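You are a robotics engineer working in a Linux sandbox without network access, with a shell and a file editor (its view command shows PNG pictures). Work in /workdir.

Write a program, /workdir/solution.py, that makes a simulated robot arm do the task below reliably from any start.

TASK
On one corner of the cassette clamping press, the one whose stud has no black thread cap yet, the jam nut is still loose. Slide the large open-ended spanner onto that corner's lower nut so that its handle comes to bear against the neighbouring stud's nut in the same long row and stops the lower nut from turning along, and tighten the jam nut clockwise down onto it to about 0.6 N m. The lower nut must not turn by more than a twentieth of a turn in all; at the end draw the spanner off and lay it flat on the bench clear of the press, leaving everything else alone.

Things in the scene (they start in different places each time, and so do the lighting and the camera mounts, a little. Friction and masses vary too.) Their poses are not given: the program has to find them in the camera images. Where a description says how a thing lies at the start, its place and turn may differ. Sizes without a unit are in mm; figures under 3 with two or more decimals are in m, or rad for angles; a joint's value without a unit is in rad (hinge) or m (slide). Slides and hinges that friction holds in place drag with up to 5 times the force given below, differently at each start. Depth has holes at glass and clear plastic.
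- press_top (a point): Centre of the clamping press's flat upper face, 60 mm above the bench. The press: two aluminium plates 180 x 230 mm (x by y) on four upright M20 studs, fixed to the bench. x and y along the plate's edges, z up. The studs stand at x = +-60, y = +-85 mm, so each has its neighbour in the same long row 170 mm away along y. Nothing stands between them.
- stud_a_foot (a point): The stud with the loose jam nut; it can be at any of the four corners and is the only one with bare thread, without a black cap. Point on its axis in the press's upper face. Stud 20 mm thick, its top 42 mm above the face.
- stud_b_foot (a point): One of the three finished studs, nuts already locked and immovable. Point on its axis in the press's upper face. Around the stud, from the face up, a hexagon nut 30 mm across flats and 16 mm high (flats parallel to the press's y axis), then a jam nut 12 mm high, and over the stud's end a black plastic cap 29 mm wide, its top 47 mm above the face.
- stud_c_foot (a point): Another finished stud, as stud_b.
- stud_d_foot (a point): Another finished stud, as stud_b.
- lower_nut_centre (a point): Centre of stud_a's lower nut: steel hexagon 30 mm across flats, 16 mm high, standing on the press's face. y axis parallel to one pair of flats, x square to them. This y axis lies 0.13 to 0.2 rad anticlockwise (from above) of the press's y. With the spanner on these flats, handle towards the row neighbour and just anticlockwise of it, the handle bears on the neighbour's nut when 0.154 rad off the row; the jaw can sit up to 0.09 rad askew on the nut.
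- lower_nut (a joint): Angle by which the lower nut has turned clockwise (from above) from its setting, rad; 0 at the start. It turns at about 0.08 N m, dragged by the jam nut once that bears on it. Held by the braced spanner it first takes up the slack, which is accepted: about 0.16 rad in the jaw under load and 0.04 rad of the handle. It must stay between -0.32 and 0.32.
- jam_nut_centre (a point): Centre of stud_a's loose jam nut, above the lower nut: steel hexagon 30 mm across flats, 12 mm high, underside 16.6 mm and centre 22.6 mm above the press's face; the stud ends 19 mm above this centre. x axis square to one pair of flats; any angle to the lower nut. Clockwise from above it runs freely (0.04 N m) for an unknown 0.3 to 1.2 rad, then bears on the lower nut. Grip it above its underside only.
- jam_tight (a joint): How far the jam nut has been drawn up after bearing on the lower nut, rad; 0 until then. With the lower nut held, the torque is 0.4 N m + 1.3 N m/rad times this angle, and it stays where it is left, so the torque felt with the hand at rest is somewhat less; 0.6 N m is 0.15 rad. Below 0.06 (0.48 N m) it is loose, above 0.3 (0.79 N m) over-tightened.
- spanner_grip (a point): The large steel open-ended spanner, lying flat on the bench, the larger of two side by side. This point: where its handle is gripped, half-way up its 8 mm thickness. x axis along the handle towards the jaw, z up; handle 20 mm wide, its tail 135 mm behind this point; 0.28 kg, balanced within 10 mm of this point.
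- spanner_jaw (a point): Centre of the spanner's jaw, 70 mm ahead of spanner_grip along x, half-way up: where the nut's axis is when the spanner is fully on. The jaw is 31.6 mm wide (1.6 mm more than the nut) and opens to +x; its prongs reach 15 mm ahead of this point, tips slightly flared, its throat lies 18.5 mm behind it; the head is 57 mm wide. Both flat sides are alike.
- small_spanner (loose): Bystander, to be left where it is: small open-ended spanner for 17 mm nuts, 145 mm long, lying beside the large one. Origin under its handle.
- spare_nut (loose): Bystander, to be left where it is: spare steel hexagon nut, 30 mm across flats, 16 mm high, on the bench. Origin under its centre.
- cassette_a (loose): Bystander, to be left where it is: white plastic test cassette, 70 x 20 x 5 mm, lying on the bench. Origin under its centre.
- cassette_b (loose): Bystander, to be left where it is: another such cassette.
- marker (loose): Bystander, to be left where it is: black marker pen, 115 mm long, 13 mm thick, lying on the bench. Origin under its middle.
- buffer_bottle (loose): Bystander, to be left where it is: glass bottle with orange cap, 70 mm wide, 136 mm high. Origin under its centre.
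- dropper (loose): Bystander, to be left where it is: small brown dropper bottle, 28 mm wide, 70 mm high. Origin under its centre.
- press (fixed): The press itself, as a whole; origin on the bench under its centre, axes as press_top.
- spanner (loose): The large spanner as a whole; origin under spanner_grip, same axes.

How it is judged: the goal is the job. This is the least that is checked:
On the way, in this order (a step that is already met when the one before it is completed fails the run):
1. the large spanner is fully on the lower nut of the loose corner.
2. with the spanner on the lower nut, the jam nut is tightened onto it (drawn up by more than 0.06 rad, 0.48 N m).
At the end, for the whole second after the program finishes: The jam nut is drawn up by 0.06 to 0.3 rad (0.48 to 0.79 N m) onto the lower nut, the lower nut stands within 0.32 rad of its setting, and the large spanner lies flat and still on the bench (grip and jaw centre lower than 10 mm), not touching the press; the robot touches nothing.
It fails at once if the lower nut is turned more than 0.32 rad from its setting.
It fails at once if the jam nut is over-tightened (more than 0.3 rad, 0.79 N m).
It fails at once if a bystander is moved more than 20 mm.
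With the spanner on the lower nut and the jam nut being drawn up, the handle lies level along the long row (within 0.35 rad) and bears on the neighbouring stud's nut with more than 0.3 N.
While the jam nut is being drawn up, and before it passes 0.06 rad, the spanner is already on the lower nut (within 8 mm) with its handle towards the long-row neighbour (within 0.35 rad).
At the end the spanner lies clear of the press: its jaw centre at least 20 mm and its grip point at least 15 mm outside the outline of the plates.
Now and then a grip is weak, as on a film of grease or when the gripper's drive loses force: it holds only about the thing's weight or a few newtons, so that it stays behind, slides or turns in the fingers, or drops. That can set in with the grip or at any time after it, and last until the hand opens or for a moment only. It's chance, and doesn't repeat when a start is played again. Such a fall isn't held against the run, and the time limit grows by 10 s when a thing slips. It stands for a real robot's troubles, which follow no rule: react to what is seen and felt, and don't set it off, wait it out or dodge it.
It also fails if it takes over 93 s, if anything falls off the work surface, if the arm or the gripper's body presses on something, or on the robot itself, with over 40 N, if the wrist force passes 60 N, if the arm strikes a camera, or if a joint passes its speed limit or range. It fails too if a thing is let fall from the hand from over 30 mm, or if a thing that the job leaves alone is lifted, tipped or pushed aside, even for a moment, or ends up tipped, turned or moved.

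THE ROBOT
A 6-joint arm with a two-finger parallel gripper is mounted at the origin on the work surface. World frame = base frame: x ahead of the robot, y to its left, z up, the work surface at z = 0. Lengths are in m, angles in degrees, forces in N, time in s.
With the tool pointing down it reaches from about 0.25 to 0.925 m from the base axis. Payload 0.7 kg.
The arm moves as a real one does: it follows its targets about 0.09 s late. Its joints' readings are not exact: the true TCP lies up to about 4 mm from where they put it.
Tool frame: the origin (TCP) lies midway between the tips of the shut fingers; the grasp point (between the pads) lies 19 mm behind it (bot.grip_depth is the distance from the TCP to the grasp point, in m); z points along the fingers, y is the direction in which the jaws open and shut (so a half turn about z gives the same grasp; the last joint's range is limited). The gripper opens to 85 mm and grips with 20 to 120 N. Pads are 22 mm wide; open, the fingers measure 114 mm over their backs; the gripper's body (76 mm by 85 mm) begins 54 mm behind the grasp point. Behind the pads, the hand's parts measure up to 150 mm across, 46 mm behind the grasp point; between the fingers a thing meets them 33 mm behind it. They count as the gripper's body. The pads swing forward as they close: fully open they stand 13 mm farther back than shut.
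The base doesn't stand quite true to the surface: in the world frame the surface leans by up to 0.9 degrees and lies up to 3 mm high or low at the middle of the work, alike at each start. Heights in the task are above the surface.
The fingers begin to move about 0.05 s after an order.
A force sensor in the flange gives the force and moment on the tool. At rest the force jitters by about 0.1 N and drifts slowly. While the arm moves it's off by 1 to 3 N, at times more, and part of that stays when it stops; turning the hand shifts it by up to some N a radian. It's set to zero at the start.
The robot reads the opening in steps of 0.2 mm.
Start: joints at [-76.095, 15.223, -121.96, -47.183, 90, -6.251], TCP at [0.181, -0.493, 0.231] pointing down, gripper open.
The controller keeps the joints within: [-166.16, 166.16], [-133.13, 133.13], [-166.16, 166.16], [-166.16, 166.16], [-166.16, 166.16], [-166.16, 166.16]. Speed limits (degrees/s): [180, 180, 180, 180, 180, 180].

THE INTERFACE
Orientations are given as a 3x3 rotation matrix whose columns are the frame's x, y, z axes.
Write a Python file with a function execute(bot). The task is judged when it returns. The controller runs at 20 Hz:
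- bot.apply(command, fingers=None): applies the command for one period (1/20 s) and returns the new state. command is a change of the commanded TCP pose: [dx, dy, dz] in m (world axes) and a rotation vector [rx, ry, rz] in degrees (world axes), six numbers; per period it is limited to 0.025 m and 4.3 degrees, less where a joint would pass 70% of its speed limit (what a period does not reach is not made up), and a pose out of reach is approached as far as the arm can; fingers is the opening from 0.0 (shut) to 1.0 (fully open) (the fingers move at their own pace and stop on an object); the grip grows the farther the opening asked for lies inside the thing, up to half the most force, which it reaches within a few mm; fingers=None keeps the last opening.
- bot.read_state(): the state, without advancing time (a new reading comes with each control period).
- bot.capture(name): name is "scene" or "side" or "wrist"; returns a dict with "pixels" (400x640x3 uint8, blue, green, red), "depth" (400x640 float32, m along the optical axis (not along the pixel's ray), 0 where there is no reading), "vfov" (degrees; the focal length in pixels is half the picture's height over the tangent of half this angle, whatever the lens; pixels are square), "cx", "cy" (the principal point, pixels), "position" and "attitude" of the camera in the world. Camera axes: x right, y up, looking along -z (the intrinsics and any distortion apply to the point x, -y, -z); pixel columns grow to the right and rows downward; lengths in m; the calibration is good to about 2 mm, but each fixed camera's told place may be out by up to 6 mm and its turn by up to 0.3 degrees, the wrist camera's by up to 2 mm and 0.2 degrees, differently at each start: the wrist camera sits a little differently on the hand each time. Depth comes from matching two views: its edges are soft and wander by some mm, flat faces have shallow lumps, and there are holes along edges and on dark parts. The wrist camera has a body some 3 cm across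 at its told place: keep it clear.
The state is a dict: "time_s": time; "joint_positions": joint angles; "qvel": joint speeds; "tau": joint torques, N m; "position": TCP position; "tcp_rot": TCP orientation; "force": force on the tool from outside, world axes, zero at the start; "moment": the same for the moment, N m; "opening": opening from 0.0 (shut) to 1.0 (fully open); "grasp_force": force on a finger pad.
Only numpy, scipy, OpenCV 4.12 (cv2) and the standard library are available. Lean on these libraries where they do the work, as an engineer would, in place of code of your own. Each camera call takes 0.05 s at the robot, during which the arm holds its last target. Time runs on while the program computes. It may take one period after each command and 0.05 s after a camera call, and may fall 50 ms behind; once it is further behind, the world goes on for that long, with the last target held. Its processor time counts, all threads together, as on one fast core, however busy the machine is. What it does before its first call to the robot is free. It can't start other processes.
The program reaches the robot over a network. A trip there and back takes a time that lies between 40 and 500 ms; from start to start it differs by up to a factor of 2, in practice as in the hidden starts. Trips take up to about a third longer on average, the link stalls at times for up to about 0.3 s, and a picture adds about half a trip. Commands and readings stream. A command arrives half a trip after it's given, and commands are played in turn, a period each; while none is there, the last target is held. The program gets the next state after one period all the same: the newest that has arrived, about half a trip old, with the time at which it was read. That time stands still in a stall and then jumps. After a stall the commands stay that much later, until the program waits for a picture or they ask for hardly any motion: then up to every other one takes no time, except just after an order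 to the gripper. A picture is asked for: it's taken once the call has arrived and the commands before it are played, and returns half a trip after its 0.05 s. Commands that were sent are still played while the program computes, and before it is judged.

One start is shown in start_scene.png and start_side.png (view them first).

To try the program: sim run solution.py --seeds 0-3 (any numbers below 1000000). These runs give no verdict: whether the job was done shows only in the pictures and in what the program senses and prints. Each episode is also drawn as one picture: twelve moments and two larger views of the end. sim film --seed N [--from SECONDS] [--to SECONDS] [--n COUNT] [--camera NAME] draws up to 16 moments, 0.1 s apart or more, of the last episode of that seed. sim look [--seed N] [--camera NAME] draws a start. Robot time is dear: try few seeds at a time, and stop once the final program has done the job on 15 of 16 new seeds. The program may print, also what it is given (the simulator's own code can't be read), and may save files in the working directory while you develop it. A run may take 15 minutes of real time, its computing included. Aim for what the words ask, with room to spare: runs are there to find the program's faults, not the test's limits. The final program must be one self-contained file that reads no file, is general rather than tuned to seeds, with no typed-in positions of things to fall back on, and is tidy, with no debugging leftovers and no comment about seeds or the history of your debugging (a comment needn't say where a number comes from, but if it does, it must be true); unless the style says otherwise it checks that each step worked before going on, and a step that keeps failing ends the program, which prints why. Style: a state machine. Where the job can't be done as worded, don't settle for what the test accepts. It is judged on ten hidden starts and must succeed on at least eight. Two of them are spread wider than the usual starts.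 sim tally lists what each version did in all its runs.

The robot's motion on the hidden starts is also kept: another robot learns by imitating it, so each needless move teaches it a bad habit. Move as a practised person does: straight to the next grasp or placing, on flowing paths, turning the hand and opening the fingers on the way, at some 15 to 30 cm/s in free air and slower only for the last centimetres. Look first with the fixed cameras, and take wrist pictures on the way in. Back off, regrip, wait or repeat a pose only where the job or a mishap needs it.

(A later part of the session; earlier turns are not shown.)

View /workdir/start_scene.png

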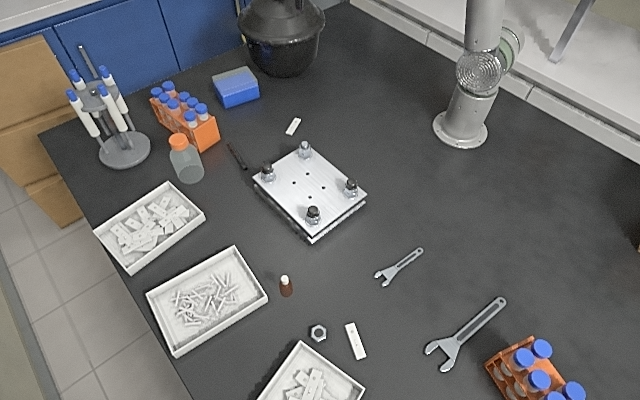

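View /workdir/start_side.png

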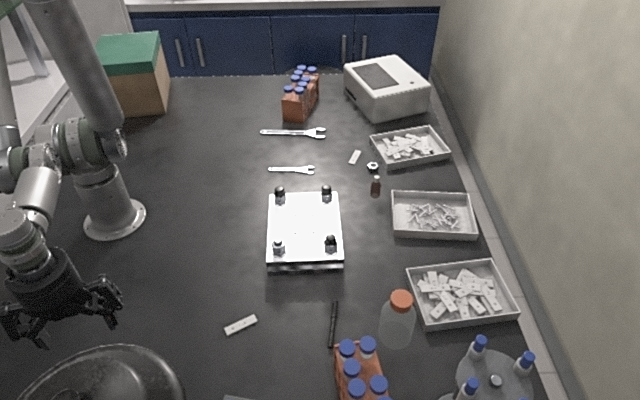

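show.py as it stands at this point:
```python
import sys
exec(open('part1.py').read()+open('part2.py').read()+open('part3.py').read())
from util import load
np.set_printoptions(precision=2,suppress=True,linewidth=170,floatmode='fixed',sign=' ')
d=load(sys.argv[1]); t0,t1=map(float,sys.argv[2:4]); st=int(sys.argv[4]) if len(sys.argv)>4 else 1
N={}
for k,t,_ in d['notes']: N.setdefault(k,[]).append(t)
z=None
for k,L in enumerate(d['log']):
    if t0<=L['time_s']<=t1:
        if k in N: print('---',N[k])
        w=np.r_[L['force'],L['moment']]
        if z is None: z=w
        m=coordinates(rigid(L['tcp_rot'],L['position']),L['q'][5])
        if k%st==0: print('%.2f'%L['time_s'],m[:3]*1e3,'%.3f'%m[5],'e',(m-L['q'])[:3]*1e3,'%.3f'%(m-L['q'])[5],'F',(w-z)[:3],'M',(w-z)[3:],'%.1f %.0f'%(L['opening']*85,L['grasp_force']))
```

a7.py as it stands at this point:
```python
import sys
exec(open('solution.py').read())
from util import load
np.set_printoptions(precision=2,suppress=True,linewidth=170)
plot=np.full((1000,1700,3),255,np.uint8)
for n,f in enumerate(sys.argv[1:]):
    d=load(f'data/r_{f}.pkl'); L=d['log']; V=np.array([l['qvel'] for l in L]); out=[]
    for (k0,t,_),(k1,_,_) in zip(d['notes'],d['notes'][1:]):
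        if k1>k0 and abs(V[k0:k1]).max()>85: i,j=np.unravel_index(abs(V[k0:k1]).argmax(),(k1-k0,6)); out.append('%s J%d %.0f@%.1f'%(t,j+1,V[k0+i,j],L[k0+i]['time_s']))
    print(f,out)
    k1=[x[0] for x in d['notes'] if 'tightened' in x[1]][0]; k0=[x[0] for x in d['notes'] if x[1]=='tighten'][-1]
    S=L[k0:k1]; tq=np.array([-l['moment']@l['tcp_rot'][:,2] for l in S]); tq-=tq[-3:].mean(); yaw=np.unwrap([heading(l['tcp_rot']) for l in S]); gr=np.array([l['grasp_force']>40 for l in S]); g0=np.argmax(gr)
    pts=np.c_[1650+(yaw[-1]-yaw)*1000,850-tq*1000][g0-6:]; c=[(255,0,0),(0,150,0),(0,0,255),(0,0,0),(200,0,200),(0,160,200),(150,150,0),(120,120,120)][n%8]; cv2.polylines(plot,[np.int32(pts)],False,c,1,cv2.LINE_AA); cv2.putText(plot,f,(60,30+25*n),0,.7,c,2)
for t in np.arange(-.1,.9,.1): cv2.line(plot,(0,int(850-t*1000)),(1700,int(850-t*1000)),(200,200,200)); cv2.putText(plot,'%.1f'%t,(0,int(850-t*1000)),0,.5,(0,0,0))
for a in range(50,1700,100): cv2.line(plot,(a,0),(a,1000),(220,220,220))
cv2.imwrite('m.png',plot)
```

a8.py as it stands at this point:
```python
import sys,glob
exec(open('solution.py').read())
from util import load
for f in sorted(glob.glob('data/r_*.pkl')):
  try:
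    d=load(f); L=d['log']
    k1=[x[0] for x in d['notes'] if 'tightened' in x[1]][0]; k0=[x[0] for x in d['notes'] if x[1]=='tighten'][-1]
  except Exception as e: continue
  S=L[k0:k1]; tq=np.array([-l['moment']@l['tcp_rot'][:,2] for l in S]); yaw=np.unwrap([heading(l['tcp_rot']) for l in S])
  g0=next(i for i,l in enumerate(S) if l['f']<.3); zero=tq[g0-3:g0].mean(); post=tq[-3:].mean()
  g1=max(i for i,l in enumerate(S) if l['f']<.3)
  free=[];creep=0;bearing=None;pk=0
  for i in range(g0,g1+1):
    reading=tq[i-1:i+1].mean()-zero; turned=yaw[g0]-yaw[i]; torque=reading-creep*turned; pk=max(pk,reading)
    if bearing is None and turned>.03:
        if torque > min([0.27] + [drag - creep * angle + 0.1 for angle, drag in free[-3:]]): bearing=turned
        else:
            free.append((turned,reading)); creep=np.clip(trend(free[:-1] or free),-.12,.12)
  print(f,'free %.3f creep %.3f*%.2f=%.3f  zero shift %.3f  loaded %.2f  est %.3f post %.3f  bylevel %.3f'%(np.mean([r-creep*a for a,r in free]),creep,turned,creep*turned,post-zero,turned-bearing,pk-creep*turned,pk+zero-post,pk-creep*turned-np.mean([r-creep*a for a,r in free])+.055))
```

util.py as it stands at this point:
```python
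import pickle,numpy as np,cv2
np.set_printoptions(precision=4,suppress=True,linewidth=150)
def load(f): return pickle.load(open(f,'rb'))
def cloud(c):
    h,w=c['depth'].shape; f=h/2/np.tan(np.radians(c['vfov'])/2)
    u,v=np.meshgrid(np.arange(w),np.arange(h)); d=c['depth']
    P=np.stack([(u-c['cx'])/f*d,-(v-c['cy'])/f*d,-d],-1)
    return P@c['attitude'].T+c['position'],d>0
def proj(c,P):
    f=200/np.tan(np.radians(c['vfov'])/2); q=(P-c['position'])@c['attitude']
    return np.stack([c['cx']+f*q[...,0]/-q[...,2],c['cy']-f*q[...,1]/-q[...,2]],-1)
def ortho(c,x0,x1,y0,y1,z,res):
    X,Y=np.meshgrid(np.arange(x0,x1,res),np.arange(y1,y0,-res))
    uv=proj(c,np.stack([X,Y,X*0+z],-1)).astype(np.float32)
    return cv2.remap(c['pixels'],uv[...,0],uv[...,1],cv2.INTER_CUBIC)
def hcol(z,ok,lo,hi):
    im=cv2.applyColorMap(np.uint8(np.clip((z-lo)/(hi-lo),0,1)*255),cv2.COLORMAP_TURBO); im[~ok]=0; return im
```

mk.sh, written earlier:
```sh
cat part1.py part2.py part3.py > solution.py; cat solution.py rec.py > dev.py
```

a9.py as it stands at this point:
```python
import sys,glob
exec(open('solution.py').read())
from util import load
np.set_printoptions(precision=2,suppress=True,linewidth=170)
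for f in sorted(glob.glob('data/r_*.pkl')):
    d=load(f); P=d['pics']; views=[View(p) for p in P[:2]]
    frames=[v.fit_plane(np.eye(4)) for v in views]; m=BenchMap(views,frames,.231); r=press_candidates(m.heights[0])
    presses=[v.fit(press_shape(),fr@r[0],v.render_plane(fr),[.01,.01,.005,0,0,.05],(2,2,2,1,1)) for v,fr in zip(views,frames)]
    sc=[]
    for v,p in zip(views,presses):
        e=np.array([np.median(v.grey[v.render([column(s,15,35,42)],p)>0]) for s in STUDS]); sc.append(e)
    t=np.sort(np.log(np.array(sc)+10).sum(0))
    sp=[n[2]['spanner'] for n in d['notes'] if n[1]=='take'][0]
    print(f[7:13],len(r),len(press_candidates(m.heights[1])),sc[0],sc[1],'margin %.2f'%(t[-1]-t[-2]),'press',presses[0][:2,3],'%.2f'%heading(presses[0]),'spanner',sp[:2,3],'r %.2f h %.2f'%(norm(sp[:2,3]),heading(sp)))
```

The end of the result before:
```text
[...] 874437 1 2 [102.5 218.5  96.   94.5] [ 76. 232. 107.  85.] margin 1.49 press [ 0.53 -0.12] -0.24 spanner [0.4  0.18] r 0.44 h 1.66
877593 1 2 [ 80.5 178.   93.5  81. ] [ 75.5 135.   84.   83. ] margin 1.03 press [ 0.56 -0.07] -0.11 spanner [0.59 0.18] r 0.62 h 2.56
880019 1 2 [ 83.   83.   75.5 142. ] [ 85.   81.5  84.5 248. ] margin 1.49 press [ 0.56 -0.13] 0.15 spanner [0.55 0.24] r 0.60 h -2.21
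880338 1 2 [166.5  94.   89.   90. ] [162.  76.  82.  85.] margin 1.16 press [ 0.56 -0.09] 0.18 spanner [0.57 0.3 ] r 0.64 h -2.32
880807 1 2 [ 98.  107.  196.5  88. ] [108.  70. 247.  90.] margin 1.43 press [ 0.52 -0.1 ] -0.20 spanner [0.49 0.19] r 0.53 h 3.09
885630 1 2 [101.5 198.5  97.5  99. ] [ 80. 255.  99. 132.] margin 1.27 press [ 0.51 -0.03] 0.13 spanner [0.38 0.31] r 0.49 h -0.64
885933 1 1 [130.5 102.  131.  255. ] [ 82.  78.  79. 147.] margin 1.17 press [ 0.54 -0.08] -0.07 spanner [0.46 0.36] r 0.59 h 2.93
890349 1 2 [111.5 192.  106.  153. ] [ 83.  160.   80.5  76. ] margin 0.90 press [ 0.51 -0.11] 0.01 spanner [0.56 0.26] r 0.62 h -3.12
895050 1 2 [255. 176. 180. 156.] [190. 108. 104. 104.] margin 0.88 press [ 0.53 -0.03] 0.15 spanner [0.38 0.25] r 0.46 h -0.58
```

```bash
cd /workdir && awk 'length>101{print FNR": "$0}' solution.py; sed -n '/def turn_nut/,/return peak/p' solution.py; sed -n '/^HANDLE_GAP/,/^class Job/p' solution.py
```

```text
178:         holes = cv2.morphologyEx(np.uint8(self.depth == 0), cv2.MORPH_OPEN, np.ones((7, 7), np.uint8))
421:         return (self.clutter > 14 * MM) & (heights < self.clutter + 2 * MM) & (heights < PRESS_HEIGHT)
425:         cols, rows = np.clip(np.round(to_cells(points)), 0, np.array(GRID_SIZE[::-1]) - 1).astype(int).T
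611:         return np.column_stack([np.convolve(track, window / window.sum(), "valid") for track in tracks])
704: SPANNER_POINTS = np.array([(x, 0, 0) for x in range(-135, 60, 24)] + [(85, 22, 0), (85, -22, 0)]) * MM
801:         return spanner @ shift(z=TIP_CLEARANCE - HALF_THICK) @ min(DOWN, turn(np.pi) @ DOWN, key=turning)
820:                 heights[i:j] = np.maximum(heights[i:j], np.linspace(heights[i], heights[j - 1], j - i))
876:         return self.clearances(view, self.spanner).max() < 2.5 * MM and outside.max(axis=1).min() > 25 * MM
892:                 guesses.append(self.bench @ place @ twist([0, 0, top - 5 * MM, 0, -np.arctan(slope), 0]))
932:                 hits.append(sum(np.sum((z > low) & (abs(x) < long) & (abs(y) > inner) & (abs(y) < outer))
971:         evidence = np.nan_to_num(np.clip((heights - 4.5 * MM) / (3 * MM), -1, 1)) * (heights < 16 * MM)
1026:         """Carry the spanner to the press, look at both together and lower it in line with the nut."""
1039:         if not self.arm.guide([(self.tool_for(pose), speed) for pose, speed in legs], limit=10, settle=0.7):
1174:         arm.travel(self.route(self.laying(place, (45 if self.hold_known else 140) * MM), lift=20 * MM))
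1182:             arm.guide([(self.laying(place, 0, tipped), 0.05) for tipped in np.linspace(1, 0, 6)], limit=20)
    def turn_nut(self, zero, width):
        """Turn the gripped nut, yielding sideways to its axis; returns the highest torque read.

        The sensor's zero creeps as the hand turns. While the nut runs freely its drag is
        constant, so the trend of the readings there is taken for that creep. The target never
        leads the hand by more than the angle that is surely still needed, so late readings
        cannot cause over-tightening.
        """
        arm = self.arm
        start, rate, peak = arm.q.copy(), 0.0, 0.0
        free_run, creep, bearing = [], 0.0, None

        def lead():
            return coordinates(arm.measured, arm.q[5])[5] - arm.q[5]

        while start[5] - arm.q[5] < LONGEST_TURN and wrist_angle(arm.q) < WRIST_LIMIT:
            felt = arm.wrench(2) - zero
            reading = arm.twisting(felt)
            peak, turned = max(peak, reading), start[5] - arm.q[5] - lead()
            torque = reading - creep * turned
            if bearing is None and turned > 0.03:
                drags = [drag - creep * angle for angle, drag in free_run[-3:]]
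                if torque > min(drags + [MOST_DRAG]) + BEARING_STEP:
                    bearing = turned
                else:
                    free_run.append((turned, reading))
                    creep = np.clip(trend(free_run[:-1] or free_run), -CREEP_SLOPE, CREEP_SLOPE)
            left = (TORQUE - max(torque, self.torque, TORQUE_ONSET)) / TORQUE_SLOPE
            if bearing is not None and torque > TORQUE_ONSET:
                left = min(left, bearing + LOADED_TURN - turned)
            left -= lead()
            if (torque > TORQUE_ONSET and left < 0) or abs(arm.opening - width) > 2.5 * MM:
                break
            top = 0.65 if bearing is None and self.torque < 0.3 else 0.25
            rate = min(rate + 0.15, top, max(left + 0.02, 0) / PERIOD)
            moved = np.clip(arm.q[:3] - start[:3] + yielding(tip_force(felt), 4.0), -5 * MM, 5 * MM)
            arm.step(np.r_[start[:3] + moved, start[3:5], arm.q[5] - rate * PERIOD])
        for _ in range(20):
            arm.step(arm.q)
            peak = max(peak, arm.twisting(arm.wrench(2) - zero))
            if lead() < 0.008:
                break
        return peak
HANDLE_GAP = 38 * MM                        # opening for taking the 20 mm handle
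NUT_GAP = 50 * MM                           # opening for taking the 30 mm nut
TIP_CLEARANCE = 1.8 * MM                    # finger tips above the spanner's underside
BEARING_ANGLE = 0.154                       # handle off the row when it touches the neighbour
SLIDE_ANGLE = 0.175                         # ... and while it slides past
SLIDE_HEIGHT = 3.5 * MM                     # spanner above the press's face while it slides
STAND_OFF = 34 * MM                         # jaw centre short of the nut, prongs clear of it
ASKEW = 0.12                                # a spanner tipped further in the fingers is regripped
TORQUE = 0.61                               # N m
TORQUE_ONSET = 0.4                          # the jam nut starts to draw up
TORQUE_SLOPE = 1.3                          # N m/rad from there on
MOST_DRAG = 0.2                             # N m while the jam nut runs freely
BEARING_STEP = 0.09                         # a rise over that drag: it bears on the lower nut
CREEP_SLOPE = 0.12                          # N m/rad by which the sensor's zero may follow the hand
LOADED_TURN = 0.42                          # at most, for taking up the slack and drawing up
LONGEST_TURN = 1.75                         # ... and with the free run before it

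SPANNER_POINTS = np.array([(x, 0, 0) for x in range(-135, 60, 24)] + [(85, 22, 0), (85, -22, 0)]) * MM
# The hand, opened for the handle, widens in steps: (above its tips, half length, |y| from, to), mm.
HAND_STEPS = [(1.5, 13, 14, 30), (16, 15, 0, 38), (36, 21, 0, 58), (66, 44, 0, 66)]
HAND_POINTS = np.array([(0, 0, 0), (0, 25, 0), (0, -25, 0)]) * MM


def trend(samples):
    """Slope of a line through (angle, torque) samples, drawn towards 0 while they span little."""
    angles, torques = (samples - np.mean(samples, axis=0)).T
    return angles @ torques / (angles @ angles + 0.08)


class Job:
```

```bash
cd /workdir && python3 - <<'E'
def rep(a,b):
    global s
    assert s.count(a)==1,(s.count(a),a); s=s.replace(a,b)
s=open('part3.py').read()
rep('''        return spanner @ shift(z=TIP_CLEARANCE - HALF_THICK) @ min(DOWN, turn(np.pi) @ DOWN, key=turning)
''','''        way_round = min(DOWN, turn(np.pi) @ DOWN, key=turning)
        return spanner @ shift(z=TIP_CLEARANCE - HALF_THICK) @ way_round
''')
rep('''        return self.clearances(view, self.spanner).max() < 2.5 * MM and outside.max(axis=1).min() > 25 * MM
''','''        flat = self.clearances(view, self.spanner).max() < 2.5 * MM
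        return flat and outside.max(axis=1).min() > 25 * MM
''')
rep('''                guesses.append(self.bench @ place @ twist([0, 0, top - 5 * MM, 0, -np.arctan(slope), 0]))
''','''                raise_and_tip = twist([0, 0, top - 5 * MM, 0, -np.arctan(slope), 0])
                guesses.append(self.bench @ place @ raise_and_tip)
''')
rep('''                hits.append(sum(np.sum((z > low) & (abs(x) < long) & (abs(y) > inner) & (abs(y) < outer))
''','''                x, y = abs(x), abs(y)
                hits.append(sum(np.sum((z > low) & (x < long) & (y > inner) & (y < outer))
''')
rep('''        if not self.arm.guide([(self.tool_for(pose), speed) for pose, speed in legs], limit=10, settle=0.7):
''','''        legs = [(self.tool_for(pose), speed) for pose, speed in legs]
        if not self.arm.guide(legs, limit=10, settle=0.7):
''')
rep('''            arm.guide([(self.laying(place, 0, tipped), 0.05) for tipped in np.linspace(1, 0, 6)], limit=20)
''','''            pivoting = [(self.laying(place, 0, tipped), 0.05) for tipped in np.linspace(1, 0, 6)]
            arm.guide(pivoting, limit=20)
''')
rep('''        arm.travel(self.route(self.laying(place, (45 if self.hold_known else 140) * MM), lift=20 * MM))
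''','''        height = (45 if self.hold_known else 140) * MM
        arm.travel(self.route(self.laying(place, height), lift=20 * MM))
''')
open('part3.py','w').write(s)
E
sh mk.sh; grep -niE "seed|debug|todo|open\(|pickle" solution.py; sim run solution.py --seeds 20-23
```

```text
seed 20: ran (27.95 s, 1.11 s of it while the program computed)
  peaks (forces smoothed over 0.04 s; joint_speed as a share of its limit): {'wrist_N': 12.06, 'joint_speed': 0.46}
  printed:
      0.0 s  survey
      0.0 s  reach
      4.2 s  take
      5.9 s  bring
     10.2 s  slide_on
     12.9 s  reach_nut
     13.9 s  tighten
     18.9 s  the jam nut is tightened to 0.60 N m
     18.9 s  reach
     19.7 s  take
     21.2 s  draw_off
     22.5 s  lay_down
     25.6 s  withdraw
     26.6 s  done
seed 21: ran (31.02 s, 1.4 s of it while the program computed)
  peaks (forces smoothed over 0.04 s; joint_speed as a share of its limit): {'wrist_N': 16.33, 'joint_speed': 0.51}
  printed:
      0.0 s  survey
      0.0 s  reach
      4.0 s  take
      5.8 s  bring
     10.1 s  slide_on
     12.9 s  reach_nut
     13.9 s  tighten
     18.2 s  the jam nut is tightened to 0.63 N m
     18.2 s  reach
     19.4 s  take
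     20.9 s  draw_off
     21.3 s  the grip is weak
     21.3 s  recover
     21.9 s  reach
     22.5 s  take
     24.0 s  draw_off
     25.3 s  lay_down
     28.7 s  withdraw
     29.6 s  done
seed 22: ran (29.9 s, 1.32 s of it while the program computed)
  peaks (forces smoothed over 0.04 s; joint_speed as a share of its limit): {'wrist_N': 13.38, 'joint_speed': 0.5}
  printed:
      0.0 s  survey
      0.0 s  reach
      4.0 s  take
      6.0 s  bring
      7.1 s  the hand ran into something
      7.1 s  recover
      8.0 s  bring
     11.3 s  slide_on
     14.1 s  reach_nut
     15.1 s  tighten
     20.4 s  the jam nut is tightened to 0.57 N m
     20.4 s  reach
     21.8 s  take
     23.3 s  draw_off
     24.6 s  lay_down
     27.5 s  withdraw
     28.5 s  done
seed 23: ran (28.29 s, 1.23 s of it while the program computed)
  peaks (forces smoothed over 0.04 s; joint_speed as a share of its limit): {'wrist_N': 14.5, 'joint_speed': 0.57}
  printed:
      0.0 s  survey
      0.0 s  reach
      4.5 s  take
      6.2 s  bring
     10.4 s  slide_on
     13.1 s  reach_nut
     14.1 s  tighten
     18.7 s  the jam nut is tightened to 0.54 N m
     18.7 s  reach
     20.0 s  take
     21.6 s  draw_off
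     22.9 s  lay_down
     25.9 s  withdraw
     27.0 s  done
seed 20 drawn, picture: /workdir/pics/film_48_20.png
seed 21 drawn, picture: /workdir/pics/film_48_21.png
seed 22 drawn, picture: /workdir/pics/film_48_22.png
seed 23 drawn, picture: /workdir/pics/film_48_23.png
4 run
```

```bash
cd /workdir && sim film --seed 22 --from 6.4 --to 8.6 --n 12 --camera side; sim run dev.py --seeds 22-23
```

```text
picture: /workdir/pics/part_3_22.png
seed 22: ran (29.75 s, 1.19 s of it while the program computed)
  peaks (forces smoothed over 0.04 s; joint_speed as a share of its limit): {'wrist_N': 13.52, 'joint_speed': 0.5}
  printed:
      0.0 s  survey
      0.0 s  reach
      3.9 s  take seat -0.946 back -162.6 side 164.6 lift -59.6 lean 0.004
      5.8 s  bring
      6.8 s  the hand ran into something
      6.8 s  recover
      7.8 s  bring
     11.1 s  slide_on seat 0.175 back 30.1 side -0.2 lift 4.0 lean 0.001 hold [-0.8 -0.2 -3. ] rev 0 pitch -0.005 yaw 0.004
     13.8 s  reach_nut seat 0.152 back 0.0 side 0.0 lift -0.0 lean 0.000
     14.8 s  tighten seat 0.160 back -0.7 side 0.0 lift -0.5 lean 0.000
     20.3 s  the jam nut is tightened to 0.59 N m
     20.3 s  reach
     21.6 s  take seat 0.153 back -0.8 side -0.2 lift -0.2 lean 0.000
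     23.1 s  draw_off seat 0.153 back -0.8 side -0.3 lift -0.2 lean 0.000 hold [ 0.8  0.  -1.7] rev 0 pitch 0.000 yaw -0.001
     24.5 s  lay_down seat 0.185 back 36.0 side -0.3 lift 6.1 lean 0.010 hold [ 0.5 -0.1 -2. ] rev 0 pitch -0.008 yaw 0.001
     27.4 s  withdraw
     28.4 s  done seat 0.188 back -4.8 side 141.9 lift -59.5 lean 0.000
    /workdir/data/r_873737.pkl
seed 23: ran (28.28 s, 1.28 s of it while the program computed)
  peaks (forces smoothed over 0.04 s; joint_speed as a share of its limit): {'wrist_N': 16.76, 'joint_speed': 0.57}
  printed:
      0.0 s  survey
      0.0 s  reach
      4.5 s  take seat -2.298 back 127.0 side 222.6 lift -64.7 lean 0.004
      6.2 s  bring
     10.3 s  slide_on seat 0.175 back 30.1 side -0.2 lift 4.2 lean 0.002 hold [ 0.4 -0.  -2.6] rev 0 pitch -0.006 yaw 0.001
     13.0 s  reach_nut seat 0.152 back 0.0 side 0.0 lift -0.0 lean 0.000
     14.0 s  tighten seat 0.159 back 0.2 side -0.7 lift -0.5 lean 0.000
     18.7 s  the jam nut is tightened to 0.56 N m
     18.7 s  reach
     19.9 s  take seat 0.155 back 0.1 side 0.1 lift -0.1 lean 0.000
     21.6 s  draw_off seat 0.155 back 0.1 side 0.0 lift -0.1 lean 0.000 hold [ 0.2  0.  -1.8] rev 0 pitch 0.001 yaw -0.001
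     22.9 s  lay_down seat 0.191 back 34.3 side 0.4 lift 5.6 lean 0.012 hold [ 0.4  0.2 -2.2] rev 0 pitch -0.007 yaw -0.001
     25.9 s  withdraw
     26.9 s  done seat 0.190 back 22.2 side 147.6 lift -59.5 lean 0.001
    /workdir/data/r_868014.pkl
seed 22 drawn, picture: /workdir/pics/film_50_22.png
seed 23 drawn, picture: /workdir/pics/film_50_23.png
2 run
```

View /workdir/pics/part_3_22.png

```bash
cd /workdir && python3 show.py data/r_873737.pkl 5.7 8.2; python3 a7.py 873737 868014;  python3 a8.py | grep -E "873737|868014"
```

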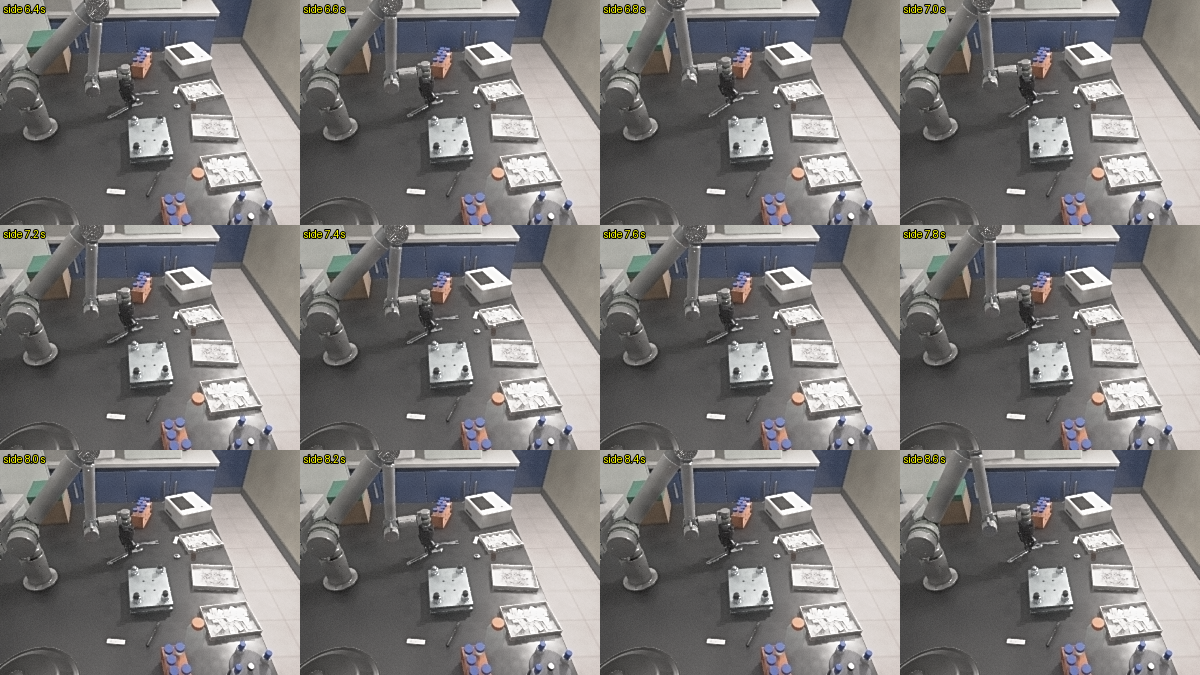

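```text
5.74 [ 424.24  158.63    3.18] 0.697 e [ 1.02  0.37 -0.36] 0.001 F [ 0.00  0.00  0.00] M [ 0.00  0.00  0.00] 17.9 56
5.79 [ 424.29  158.64    3.19] 0.697 e [ 1.07  0.38 -0.34] 0.001 F [-1.08 -0.16 -1.65] M [-0.14  0.21  0.00] 17.9 60
5.84 [ 424.29  158.64    3.20] 0.697 e [ 1.07  0.38 -0.34] 0.001 F [-1.21 -0.24 -1.90] M [-0.14  0.20 -0.00] 17.9 60
--- ['bring']
5.89 [ 424.29  158.63    3.19] 0.697 e [ 1.08  0.37 -0.34] 0.001 F [-0.91 -0.79 -1.74] M [-0.15  0.21  0.00] 17.9 60
5.94 [ 424.29  158.64    3.20] 0.697 e [ 1.08  0.38 -0.61] 0.001 F [-0.93 -0.45 -1.98] M [-0.14  0.21  0.00] 17.9 60
5.99 [ 424.29  158.64    3.19] 0.697 e [ 1.07  0.38 -1.85] 0.001 F [-0.93 -0.74 -1.85] M [-0.15  0.20  0.01] 17.9 60
6.04 [ 424.29  158.64    3.20] 0.697 e [ 1.05  0.51 -4.84] 0.000 F [-1.09 -0.61 -2.06] M [-0.14  0.21  0.01] 17.9 60
6.09 [ 424.29  158.63    3.20] 0.697 e [  0.89   1.20 -10.06] -0.002 F [-1.34 -0.53 -1.89] M [-0.13  0.21  0.00] 17.9 60
6.14 [ 424.29  158.64    3.19] 0.697 e [  0.48   3.09 -17.43] -0.010 F [-1.32 -0.44 -1.68] M [-0.14  0.20 -0.00] 17.9 60
6.19 [ 424.29  158.63    3.20] 0.697 e [ -0.33   6.78 -26.34] -0.024 F [-0.76 -0.39 -2.32] M [-0.14  0.19  0.01] 17.9 60
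6.24 [ 424.11  158.59    3.26] 0.697 e [ -1.78  12.56 -35.85] -0.048 F [  3.26   0.45 -15.07] M [ 0.01 -0.58  0.03] 17.9 59
6.28 [ 423.35  158.41    3.51] 0.697 e [ -4.28  20.31 -45.00] -0.079 F [  1.59   0.05 -18.81] M [-0.04 -0.43  0.05] 17.9 59
6.34 [ 422.62  158.24    6.59] 0.700 e [ -7.11  29.71 -50.68] -0.114 F [  1.87  -0.06 -19.93] M [-0.02 -0.45  0.03] 17.9 59
6.39 [ 422.50  157.55   12.20] 0.707 e [ -6.52  25.70 -39.09] -0.094 F [  1.63   0.60 -20.55] M [ 0.05 -0.47  0.01] 17.9 59
6.44 [ 423.01  155.41   19.94] 0.719 e [ -5.30  20.25 -25.38] -0.069 F [  0.54   1.58 -19.90] M [ 0.08 -0.44  0.04] 17.9 59
6.49 [ 424.18  151.35   29.16] 0.738 e [ -3.43  12.86 -10.19] -0.037 F [ -0.20   3.23 -19.08] M [ 0.09 -0.43  0.05] 17.9 59
6.54 [ 425.98  145.14   39.04] 0.765 e [-0.91  3.34  5.67] 0.003 F [  0.47   2.89 -18.80] M [ 0.09 -0.44  0.05] 17.9 59
6.59 [ 428.44  137.29   48.69] 0.793 e [ 2.26 -7.84 21.29] 0.044 F [  2.81  -1.83 -15.77] M [-0.33 -0.44  0.07] 17.9 59
6.64 [ 431.44  133.27   54.14] 0.797 e [  5.97 -15.17  32.72] 0.061 F [  3.99  -2.26 -13.52] M [-0.31 -0.70  0.06] 17.9 59
6.69 [ 431.85  133.35   52.29] 0.792 e [  7.09 -18.42  36.83] 0.069 F [  2.33  -1.46 -16.58] M [-0.28 -0.52  0.08] 17.9 59
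6.74 [ 431.15  134.96   46.70] 0.779 e [  7.09 -20.13  37.21] 0.069 F [  2.37   0.12 -17.49] M [-0.04 -0.50  0.03] 17.9 59
6.79 [ 429.46  137.55   39.64] 0.767 e [  6.11 -20.87  36.13] 0.070 F [  1.35  -1.38 -17.88] M [-0.04 -0.50  0.03] 17.9 59
6.84 [ 427.54  140.55   32.63] 0.754 e [  4.19 -17.86  29.12] 0.057 F [  1.13  -1.54 -18.98] M [-0.06 -0.48  0.04] 17.9 59
--- ['the hand ran into something', 'recover']
6.88 [ 425.91  143.13   27.06] 0.743 e [  2.56 -15.28  23.55] 0.046 F [  1.39  -0.64 -19.20] M [-0.02 -0.48  0.05] 17.9 59
6.94 [ 423.62  146.76   19.55] 0.728 e [  0.28 -11.65  16.04] 0.031 F [  3.13   0.05 -17.85] M [-0.02 -0.44  0.05] 17.9 59
6.99 [ 422.42  150.01   13.41] 0.715 e [-0.93 -8.41  9.90] 0.018 F [  2.18  -0.03 -17.76] M [-0.00 -0.46  0.06] 17.9 59
7.04 [ 421.63  153.25    7.50] 0.704 e [-1.71 -5.17  3.99] 0.007 F [  2.25   0.71 -19.65] M [ 0.09 -0.53  0.04] 17.9 59
7.09 [ 420.61  155.18    3.20] 0.699 e [-2.74 -3.24 -0.53] 0.002 F [  1.72  -0.65 -17.06] M [-0.11 -0.59  0.02] 17.9 59
7.14 [ 421.82  156.19    3.20] 0.697 e [-1.53 -2.22 -1.44] -0.000 F [  1.50  -0.63 -11.14] M [-0.15 -0.44  0.06] 17.9 60
7.18 [ 422.18  156.62    3.24] 0.696 e [-1.16 -1.79 -3.40] -0.001 F [  1.58  -0.10 -17.42] M [-0.08 -0.44  0.06] 17.9 59
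7.24 [ 422.60  157.16    3.22] 0.695 e [-0.75 -1.26 -6.50] -0.002 F [  1.46  -0.97 -13.44] M [-0.23 -0.40  0.06] 17.9 59
7.29 [ 422.33  157.43    3.42] 0.695 e [ -1.02  -0.98 -10.10] -0.002 F [  1.79  -0.03 -19.77] M [-0.04 -0.50  0.06] 17.9 59
7.33 [ 422.01  157.60    4.63] 0.695 e [ -1.34  -0.81 -12.88] -0.002 F [  1.37  -0.13 -18.58] M [-0.04 -0.42  0.06] 17.9 59
7.39 [ 422.61  158.00    8.53] 0.696 e [ -0.74  -0.41 -12.82] -0.001 F [  2.07   0.12 -19.80] M [-0.06 -0.46  0.06] 17.9 59
7.43 [ 423.43  158.30   12.29] 0.696 e [  0.08  -0.11 -12.32] -0.001 F [  0.89   0.12 -21.29] M [-0.09 -0.47  0.06] 17.9 59
7.49 [ 424.65  158.64   17.92] 0.696 e [ 1.30  0.22 -8.96] -0.001 F [  1.94  -0.10 -18.28] M [-0.06 -0.48  0.06] 17.9 59
7.54 [ 425.53  158.84   22.39] 0.696 e [ 2.18  0.43 -5.67] -0.001 F [  0.20   0.19 -17.76] M [-0.06 -0.46  0.07] 17.9 59
7.58 [ 426.12  159.03   25.51] 0.696 e [ 2.77  0.61 -2.95] -0.001 F [  1.12   0.98 -18.79] M [-0.04 -0.47  0.05] 17.9 59
--- ['bring']
7.88 [ 423.57  158.53   29.29] 0.696 e [ 0.22  0.12  0.78] -0.001 F [  2.04   0.50 -18.46] M [-0.02 -0.47  0.04] 17.9 59
7.93 [ 423.46  158.50   29.27] 0.696 e [ 0.12  0.09  0.49] -0.001 F [  1.74   0.49 -18.50] M [-0.02 -0.47  0.05] 17.9 59
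7.98 [ 423.32  158.47   29.16] 0.696 e [-0.02  0.06 -0.85] -0.001 F [  2.12   1.05 -18.28] M [-0.03 -0.47  0.04] 17.9 59
8.03 [ 422.79  158.35   28.86] 0.697 e [-0.60  0.13 -4.10] -0.001 F [  1.89   0.43 -18.92] M [-0.03 -0.48  0.04] 17.9 59
8.08 [ 422.24  158.22   29.57] 0.697 e [-1.36  0.95 -8.38] -0.004 F [  1.05   0.56 -19.08] M [-0.04 -0.46  0.05] 17.9 59
8.13 [ 421.98  158.16   32.30] 0.701 e [ -2.14   3.30 -12.52] -0.010 F [  2.04   1.42 -19.18] M [-0.05 -0.47  0.04] 17.9 59
8.18 [ 421.99  158.00   37.33] 0.710 e [ -3.12   7.66 -15.55] -0.019 F [  1.20   2.03 -20.12] M [ 0.05 -0.45  0.05] 17.9 59
873737 ['bring J6 -91@9.0', 'reach J6 -87@21.0', 'lay_down J4 -86@25.7']
868014 ['bring J6 -102@8.3', 'reach J6 -89@19.5', 'lay_down J4 -88@24.1']
data/r_868014.pkl free 0.081 creep 0.120*1.36=0.163  zero shift 0.216  loaded 0.24  est 0.614 post 0.562  bylevel 0.588
data/r_873737.pkl free 0.028 creep -0.018*1.54=-0.028  zero shift -0.016  loaded 0.39  est 0.606 post 0.594  bylevel 0.633
```

```bash
cd /workdir && cat > a10.py <<'E'
import sys,glob
exec(open('solution.py').read())
from util import load
np.set_printoptions(precision=1,suppress=True,linewidth=170)
for f in sorted(glob.glob('data/r_*.pkl')):
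    d=load(f); L=d['log']; N=d['notes']; out=''
    for j,(k0,t,v) in enumerate(N[:-2]):
        if t=='take' and N[j+1][1] in('bring','draw_off'):
            k1=N[j+1][0]; S=L[k0:k1]; g=next(i for i,l in enumerate(S) if l['f']<.1)
            F=np.array([l['force'] for l in S]); dz=F[-2:,2].mean()-F[g-3:g,2].mean()
            h=N[j+1][2]['hold']; h2=[n[2]['hold'] for n in N[j+2:j+3]][0]
            out+=' | %s dFz %5.1f hold %.1f seen %s sp-z %.1f'%(N[j+1][1],dz,h[2,3]*1e3,'%.1f'%(h2[2,3]*1e3) if h2.shape else '-',(inv(v['bench'] if N[j+1][1]=='bring' else v['press'])@v['spanner'])[2,3]*1e3)
    print(f[7:13],out)
E
python3 a10.py; python3 show.py data/r_873737.pkl 4.6 5.9
```

```text
855992  | bring dFz   2.9 hold -1.5 seen -1.5 sp-z 3.7 | bring dFz   9.9 hold -2.6 seen -2.6 sp-z 63.5 | bring dFz   2.9 hold -1.6 seen -1.9 sp-z 63.4 | draw_off dFz   9.2 hold -1.7 seen -1.8 sp-z 3.7
856243  | bring dFz   1.7 hold -1.6 seen -1.9 sp-z 5.4 | draw_off dFz   2.4 hold -1.8 seen -2.0 sp-z 3.7
861361  | bring dFz   5.0 hold 0.6 seen 2.8 sp-z 2.4 | bring dFz   5.0 hold 0.8 seen 0.1 sp-z 0.9 | draw_off dFz  24.8 hold 0.7 seen 0.8 sp-z 3.8
863097  | bring dFz   1.9 hold -1.6 seen -1.6 sp-z -0.2 | bring dFz   1.6 hold -1.6 seen -1.9 sp-z -0.2 | draw_off dFz  10.6 hold -1.7 seen 2.9 sp-z 3.7 | draw_off dFz   9.0 hold -1.7 seen -1.7 sp-z 3.8
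863600  | bring dFz   2.4 hold -1.7 seen -1.6 sp-z 4.0 | draw_off dFz   6.0 hold -1.8 seen -1.7 sp-z 3.8
864530  | bring dFz  -0.2 hold -1.8 seen -1.8 sp-z 7.5 | bring dFz   3.0 hold -1.6 seen -0.1 sp-z 67.8 | draw_off dFz   9.6 hold -1.7 seen - sp-z 3.7 | draw_off dFz   6.8 hold -1.6 seen -1.7 sp-z 3.7
864673  | bring dFz   1.9 hold -1.8 seen -2.4 sp-z -0.8 | draw_off dFz  13.8 hold -1.8 seen -2.1 sp-z 3.8
867831  | bring dFz   1.6 hold -1.4 seen -1.8 sp-z 1.5 | draw_off dFz   9.5 hold -1.8 seen -2.0 sp-z 3.8
867909  | bring dFz   2.0 hold -1.9 seen -2.1 sp-z 9.1 | draw_off dFz   2.1 hold -2.0 seen -2.1 sp-z 3.8
868014  | bring dFz   1.3 hold -1.8 seen -2.6 sp-z -1.4 | draw_off dFz   8.8 hold -1.8 seen -2.2 sp-z 3.9
869172  | bring dFz   1.2 hold -1.7 seen -1.9 sp-z 1.3 | draw_off dFz  15.1 hold -1.8 seen -1.7 sp-z 3.8
873737  | bring dFz  13.9 hold -2.6 seen -2.6 sp-z 4.3 | draw_off dFz   9.1 hold -1.7 seen -2.0 sp-z 3.8
874101  | bring dFz   0.8 hold -1.9 seen -2.6 sp-z 8.1 | draw_off dFz   2.5 hold -1.8 seen -2.2 sp-z 3.9
874437  | bring dFz   0.9 hold -1.6 seen -1.7 sp-z 1.5 | draw_off dFz  10.9 hold -2.1 seen -2.0 sp-z 3.8
877593  | bring dFz   2.9 hold -1.8 seen -2.2 sp-z -1.8 | draw_off dFz  10.3 hold -2.1 seen - sp-z 3.8 | draw_off dFz   7.6 hold -1.7 seen -1.9 sp-z 3.8
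880019  | bring dFz   4.0 hold -1.8 seen -1.8 sp-z 5.6 | bring dFz   1.2 hold -1.4 seen -1.7 sp-z 5.6 | draw_off dFz   9.6 hold -2.1 seen -2.1 sp-z 3.8
880338  | bring dFz   2.0 hold -1.9 seen -2.1 sp-z 2.6 | draw_off dFz  11.4 hold -2.2 seen -2.1 sp-z 3.7
880807  | bring dFz   0.9 hold -1.9 seen 1.0 sp-z 9.5 | bring dFz   2.3 hold -1.8 seen -2.3 sp-z 7.1 | draw_off dFz  11.9 hold -1.7 seen -1.7 sp-z 3.9
885630  | bring dFz   1.5 hold -1.6 seen -1.8 sp-z 6.2 | draw_off dFz   7.7 hold -1.7 seen -1.9 sp-z 3.7
885933  | bring dFz   1.5 hold -1.9 seen -1.9 sp-z 7.2 | draw_off dFz  16.7 hold -1.8 seen -1.7 sp-z 3.7
890349  | bring dFz   1.7 hold -1.9 seen -1.2 sp-z -0.3 | draw_off dFz   6.2 hold -1.7 seen -1.3 sp-z 3.7
895050  | bring dFz   2.0 hold -1.6 seen -1.6 sp-z 5.9 | bring dFz   4.3 hold -1.9 seen -2.2 sp-z 8.1 | draw_off dFz   8.2 hold -2.1 seen -2.1 sp-z 3.9
4.64 [ 421.40  158.10   19.29] 0.697 e [-1.73 -0.07  6.89] 0.001 F [ 0.00  0.00  0.00] M [ 0.00  0.00  0.00] 38.1 0
4.69 [ 421.59  158.14   14.59] 0.697 e [-1.56 -0.05  4.79] 0.001 F [ 0.70 -1.28 -0.59] M [-0.01 -0.02 -0.02] 38.1 0
4.69 [ 421.59  158.14   14.59] 0.697 e [-1.58 -0.07  6.72] 0.001 F [ 0.70 -1.28 -0.59] M [-0.01 -0.02 -0.02] 38.1 0
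4.69 [ 421.59  158.14   14.59] 0.697 e [-1.59 -0.09  8.37] 0.001 F [ 0.70 -1.28 -0.59] M [-0.01 -0.02 -0.02] 38.1 0
4.69 [ 421.59  158.14   14.59] 0.697 e [-1.61 -0.10  9.71] 0.001 F [ 0.70 -1.28 -0.59] M [-0.01 -0.02 -0.02] 38.1 0
4.69 [ 421.59  158.14   14.59] 0.697 e [-1.61 -0.11 10.57] 0.001 F [ 0.70 -1.28 -0.59] M [-0.01 -0.02 -0.02] 38.1 0
4.69 [ 421.59  158.14   14.59] 0.697 e [-1.62 -0.12 10.96] 0.001 F [ 0.70 -1.28 -0.59] M [-0.01 -0.02 -0.02] 38.1 0
4.99 [ 423.12  158.50    7.30] 0.697 e [-0.09  0.24  3.76] 0.001 F [-0.10 -0.40 -0.38] M [-0.00 -0.01 -0.01] 38.1 0
5.03 [ 423.16  158.51    7.33] 0.697 e [-0.05  0.25  3.79] 0.001 F [ 0.06 -0.90 -0.29] M [-0.00 -0.00 -0.02] 38.1 0
5.08 [ 423.55  158.60    7.49] 0.697 e [ 0.34  0.34  3.95] 0.001 F [ 0.02 -1.08 -0.77] M [-0.03  0.02 -0.00] 38.1 0
5.14 [ 424.13  158.73    6.76] 0.697 e [ 0.91  0.47  3.22] 0.001 F [-0.34 -0.57 -0.04] M [ 0.01 -0.01 -0.01] 38.1 0
5.19 [ 424.12  158.73    5.52] 0.697 e [ 0.91  0.47  1.98] 0.001 F [-0.88 -1.00 -1.09] M [-0.02 -0.00 -0.01] 38.1 0
5.24 [ 423.90  158.68    4.43] 0.697 e [ 0.69  0.42  0.89] 0.001 F [ 0.18 -1.03 -0.81] M [-0.01 -0.01 -0.01] 38.1 0
5.29 [ 423.73  158.64    3.82] 0.697 e [ 0.52  0.38  0.28] 0.001 F [-0.14 -1.81 -1.04] M [-0.02 -0.00 -0.01] 38.1 0
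5.34 [ 423.80  158.59    3.67] 0.697 e [ 0.58  0.33  0.13] 0.001 F [ 0.04 -1.28 -0.18] M [-0.01 -0.01 -0.01] 38.1 0
5.38 [ 423.95  158.61    3.63] 0.697 e [ 0.73  0.35  0.09] 0.001 F [-0.06 -0.88  0.39] M [ 0.01 -0.01 -0.01] 38.1 0
5.44 [ 424.03  158.61    3.36] 0.697 e [ 0.81  0.35 -0.18] 0.001 F [ 0.05 -0.67  0.24] M [ 0.00 -0.01 -0.01] 38.1 0
5.49 [ 424.04  158.60    3.11] 0.697 e [ 0.83  0.34 -0.43] 0.001 F [ 0.29 -0.86  0.21] M [ 0.02 -0.01 -0.02] 38.1 0
5.54 [ 424.05  158.60    2.97] 0.697 e [ 0.84  0.34 -0.57] 0.001 F [ 0.05 -0.95  0.14] M [ 0.01 -0.01 -0.01] 38.1 0
5.58 [ 424.06  158.59    2.96] 0.697 e [ 0.85  0.33 -0.58] 0.001 F [-0.14 -0.82  0.17] M [ 0.01 -0.01 -0.02] 38.1 0
5.64 [ 424.06  158.58    2.96] 0.697 e [ 0.84  0.32 -0.58] 0.001 F [-0.12 -1.18  0.12] M [ 0.00 -0.01 -0.02] 32.2 0
5.69 [ 424.06  158.58    2.95] 0.697 e [ 0.85  0.32 -0.59] 0.001 F [-0.24 -1.32  0.48] M [ 0.01 -0.01 -0.02] 24.7 0
5.74 [ 424.24  158.63    3.18] 0.697 e [ 1.02  0.37 -0.36] 0.001 F [-1.98 -1.27 14.72] M [ 0.05  0.43 -0.06] 17.9 56
5.79 [ 424.29  158.64    3.19] 0.697 e [ 1.07  0.38 -0.34] 0.001 F [-3.06 -1.43 13.07] M [-0.10  0.64 -0.06] 17.9 60
5.84 [ 424.29  158.64    3.20] 0.697 e [ 1.07  0.38 -0.34] 0.001 F [-3.19 -1.51 12.82] M [-0.09  0.63 -0.06] 17.9 60
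--- ['bring']
5.89 [ 424.29  158.63    3.19] 0.697 e [ 1.08  0.37 -0.34] 0.001 F [-2.89 -2.06 12.98] M [-0.10  0.63 -0.06] 17.9 60
```

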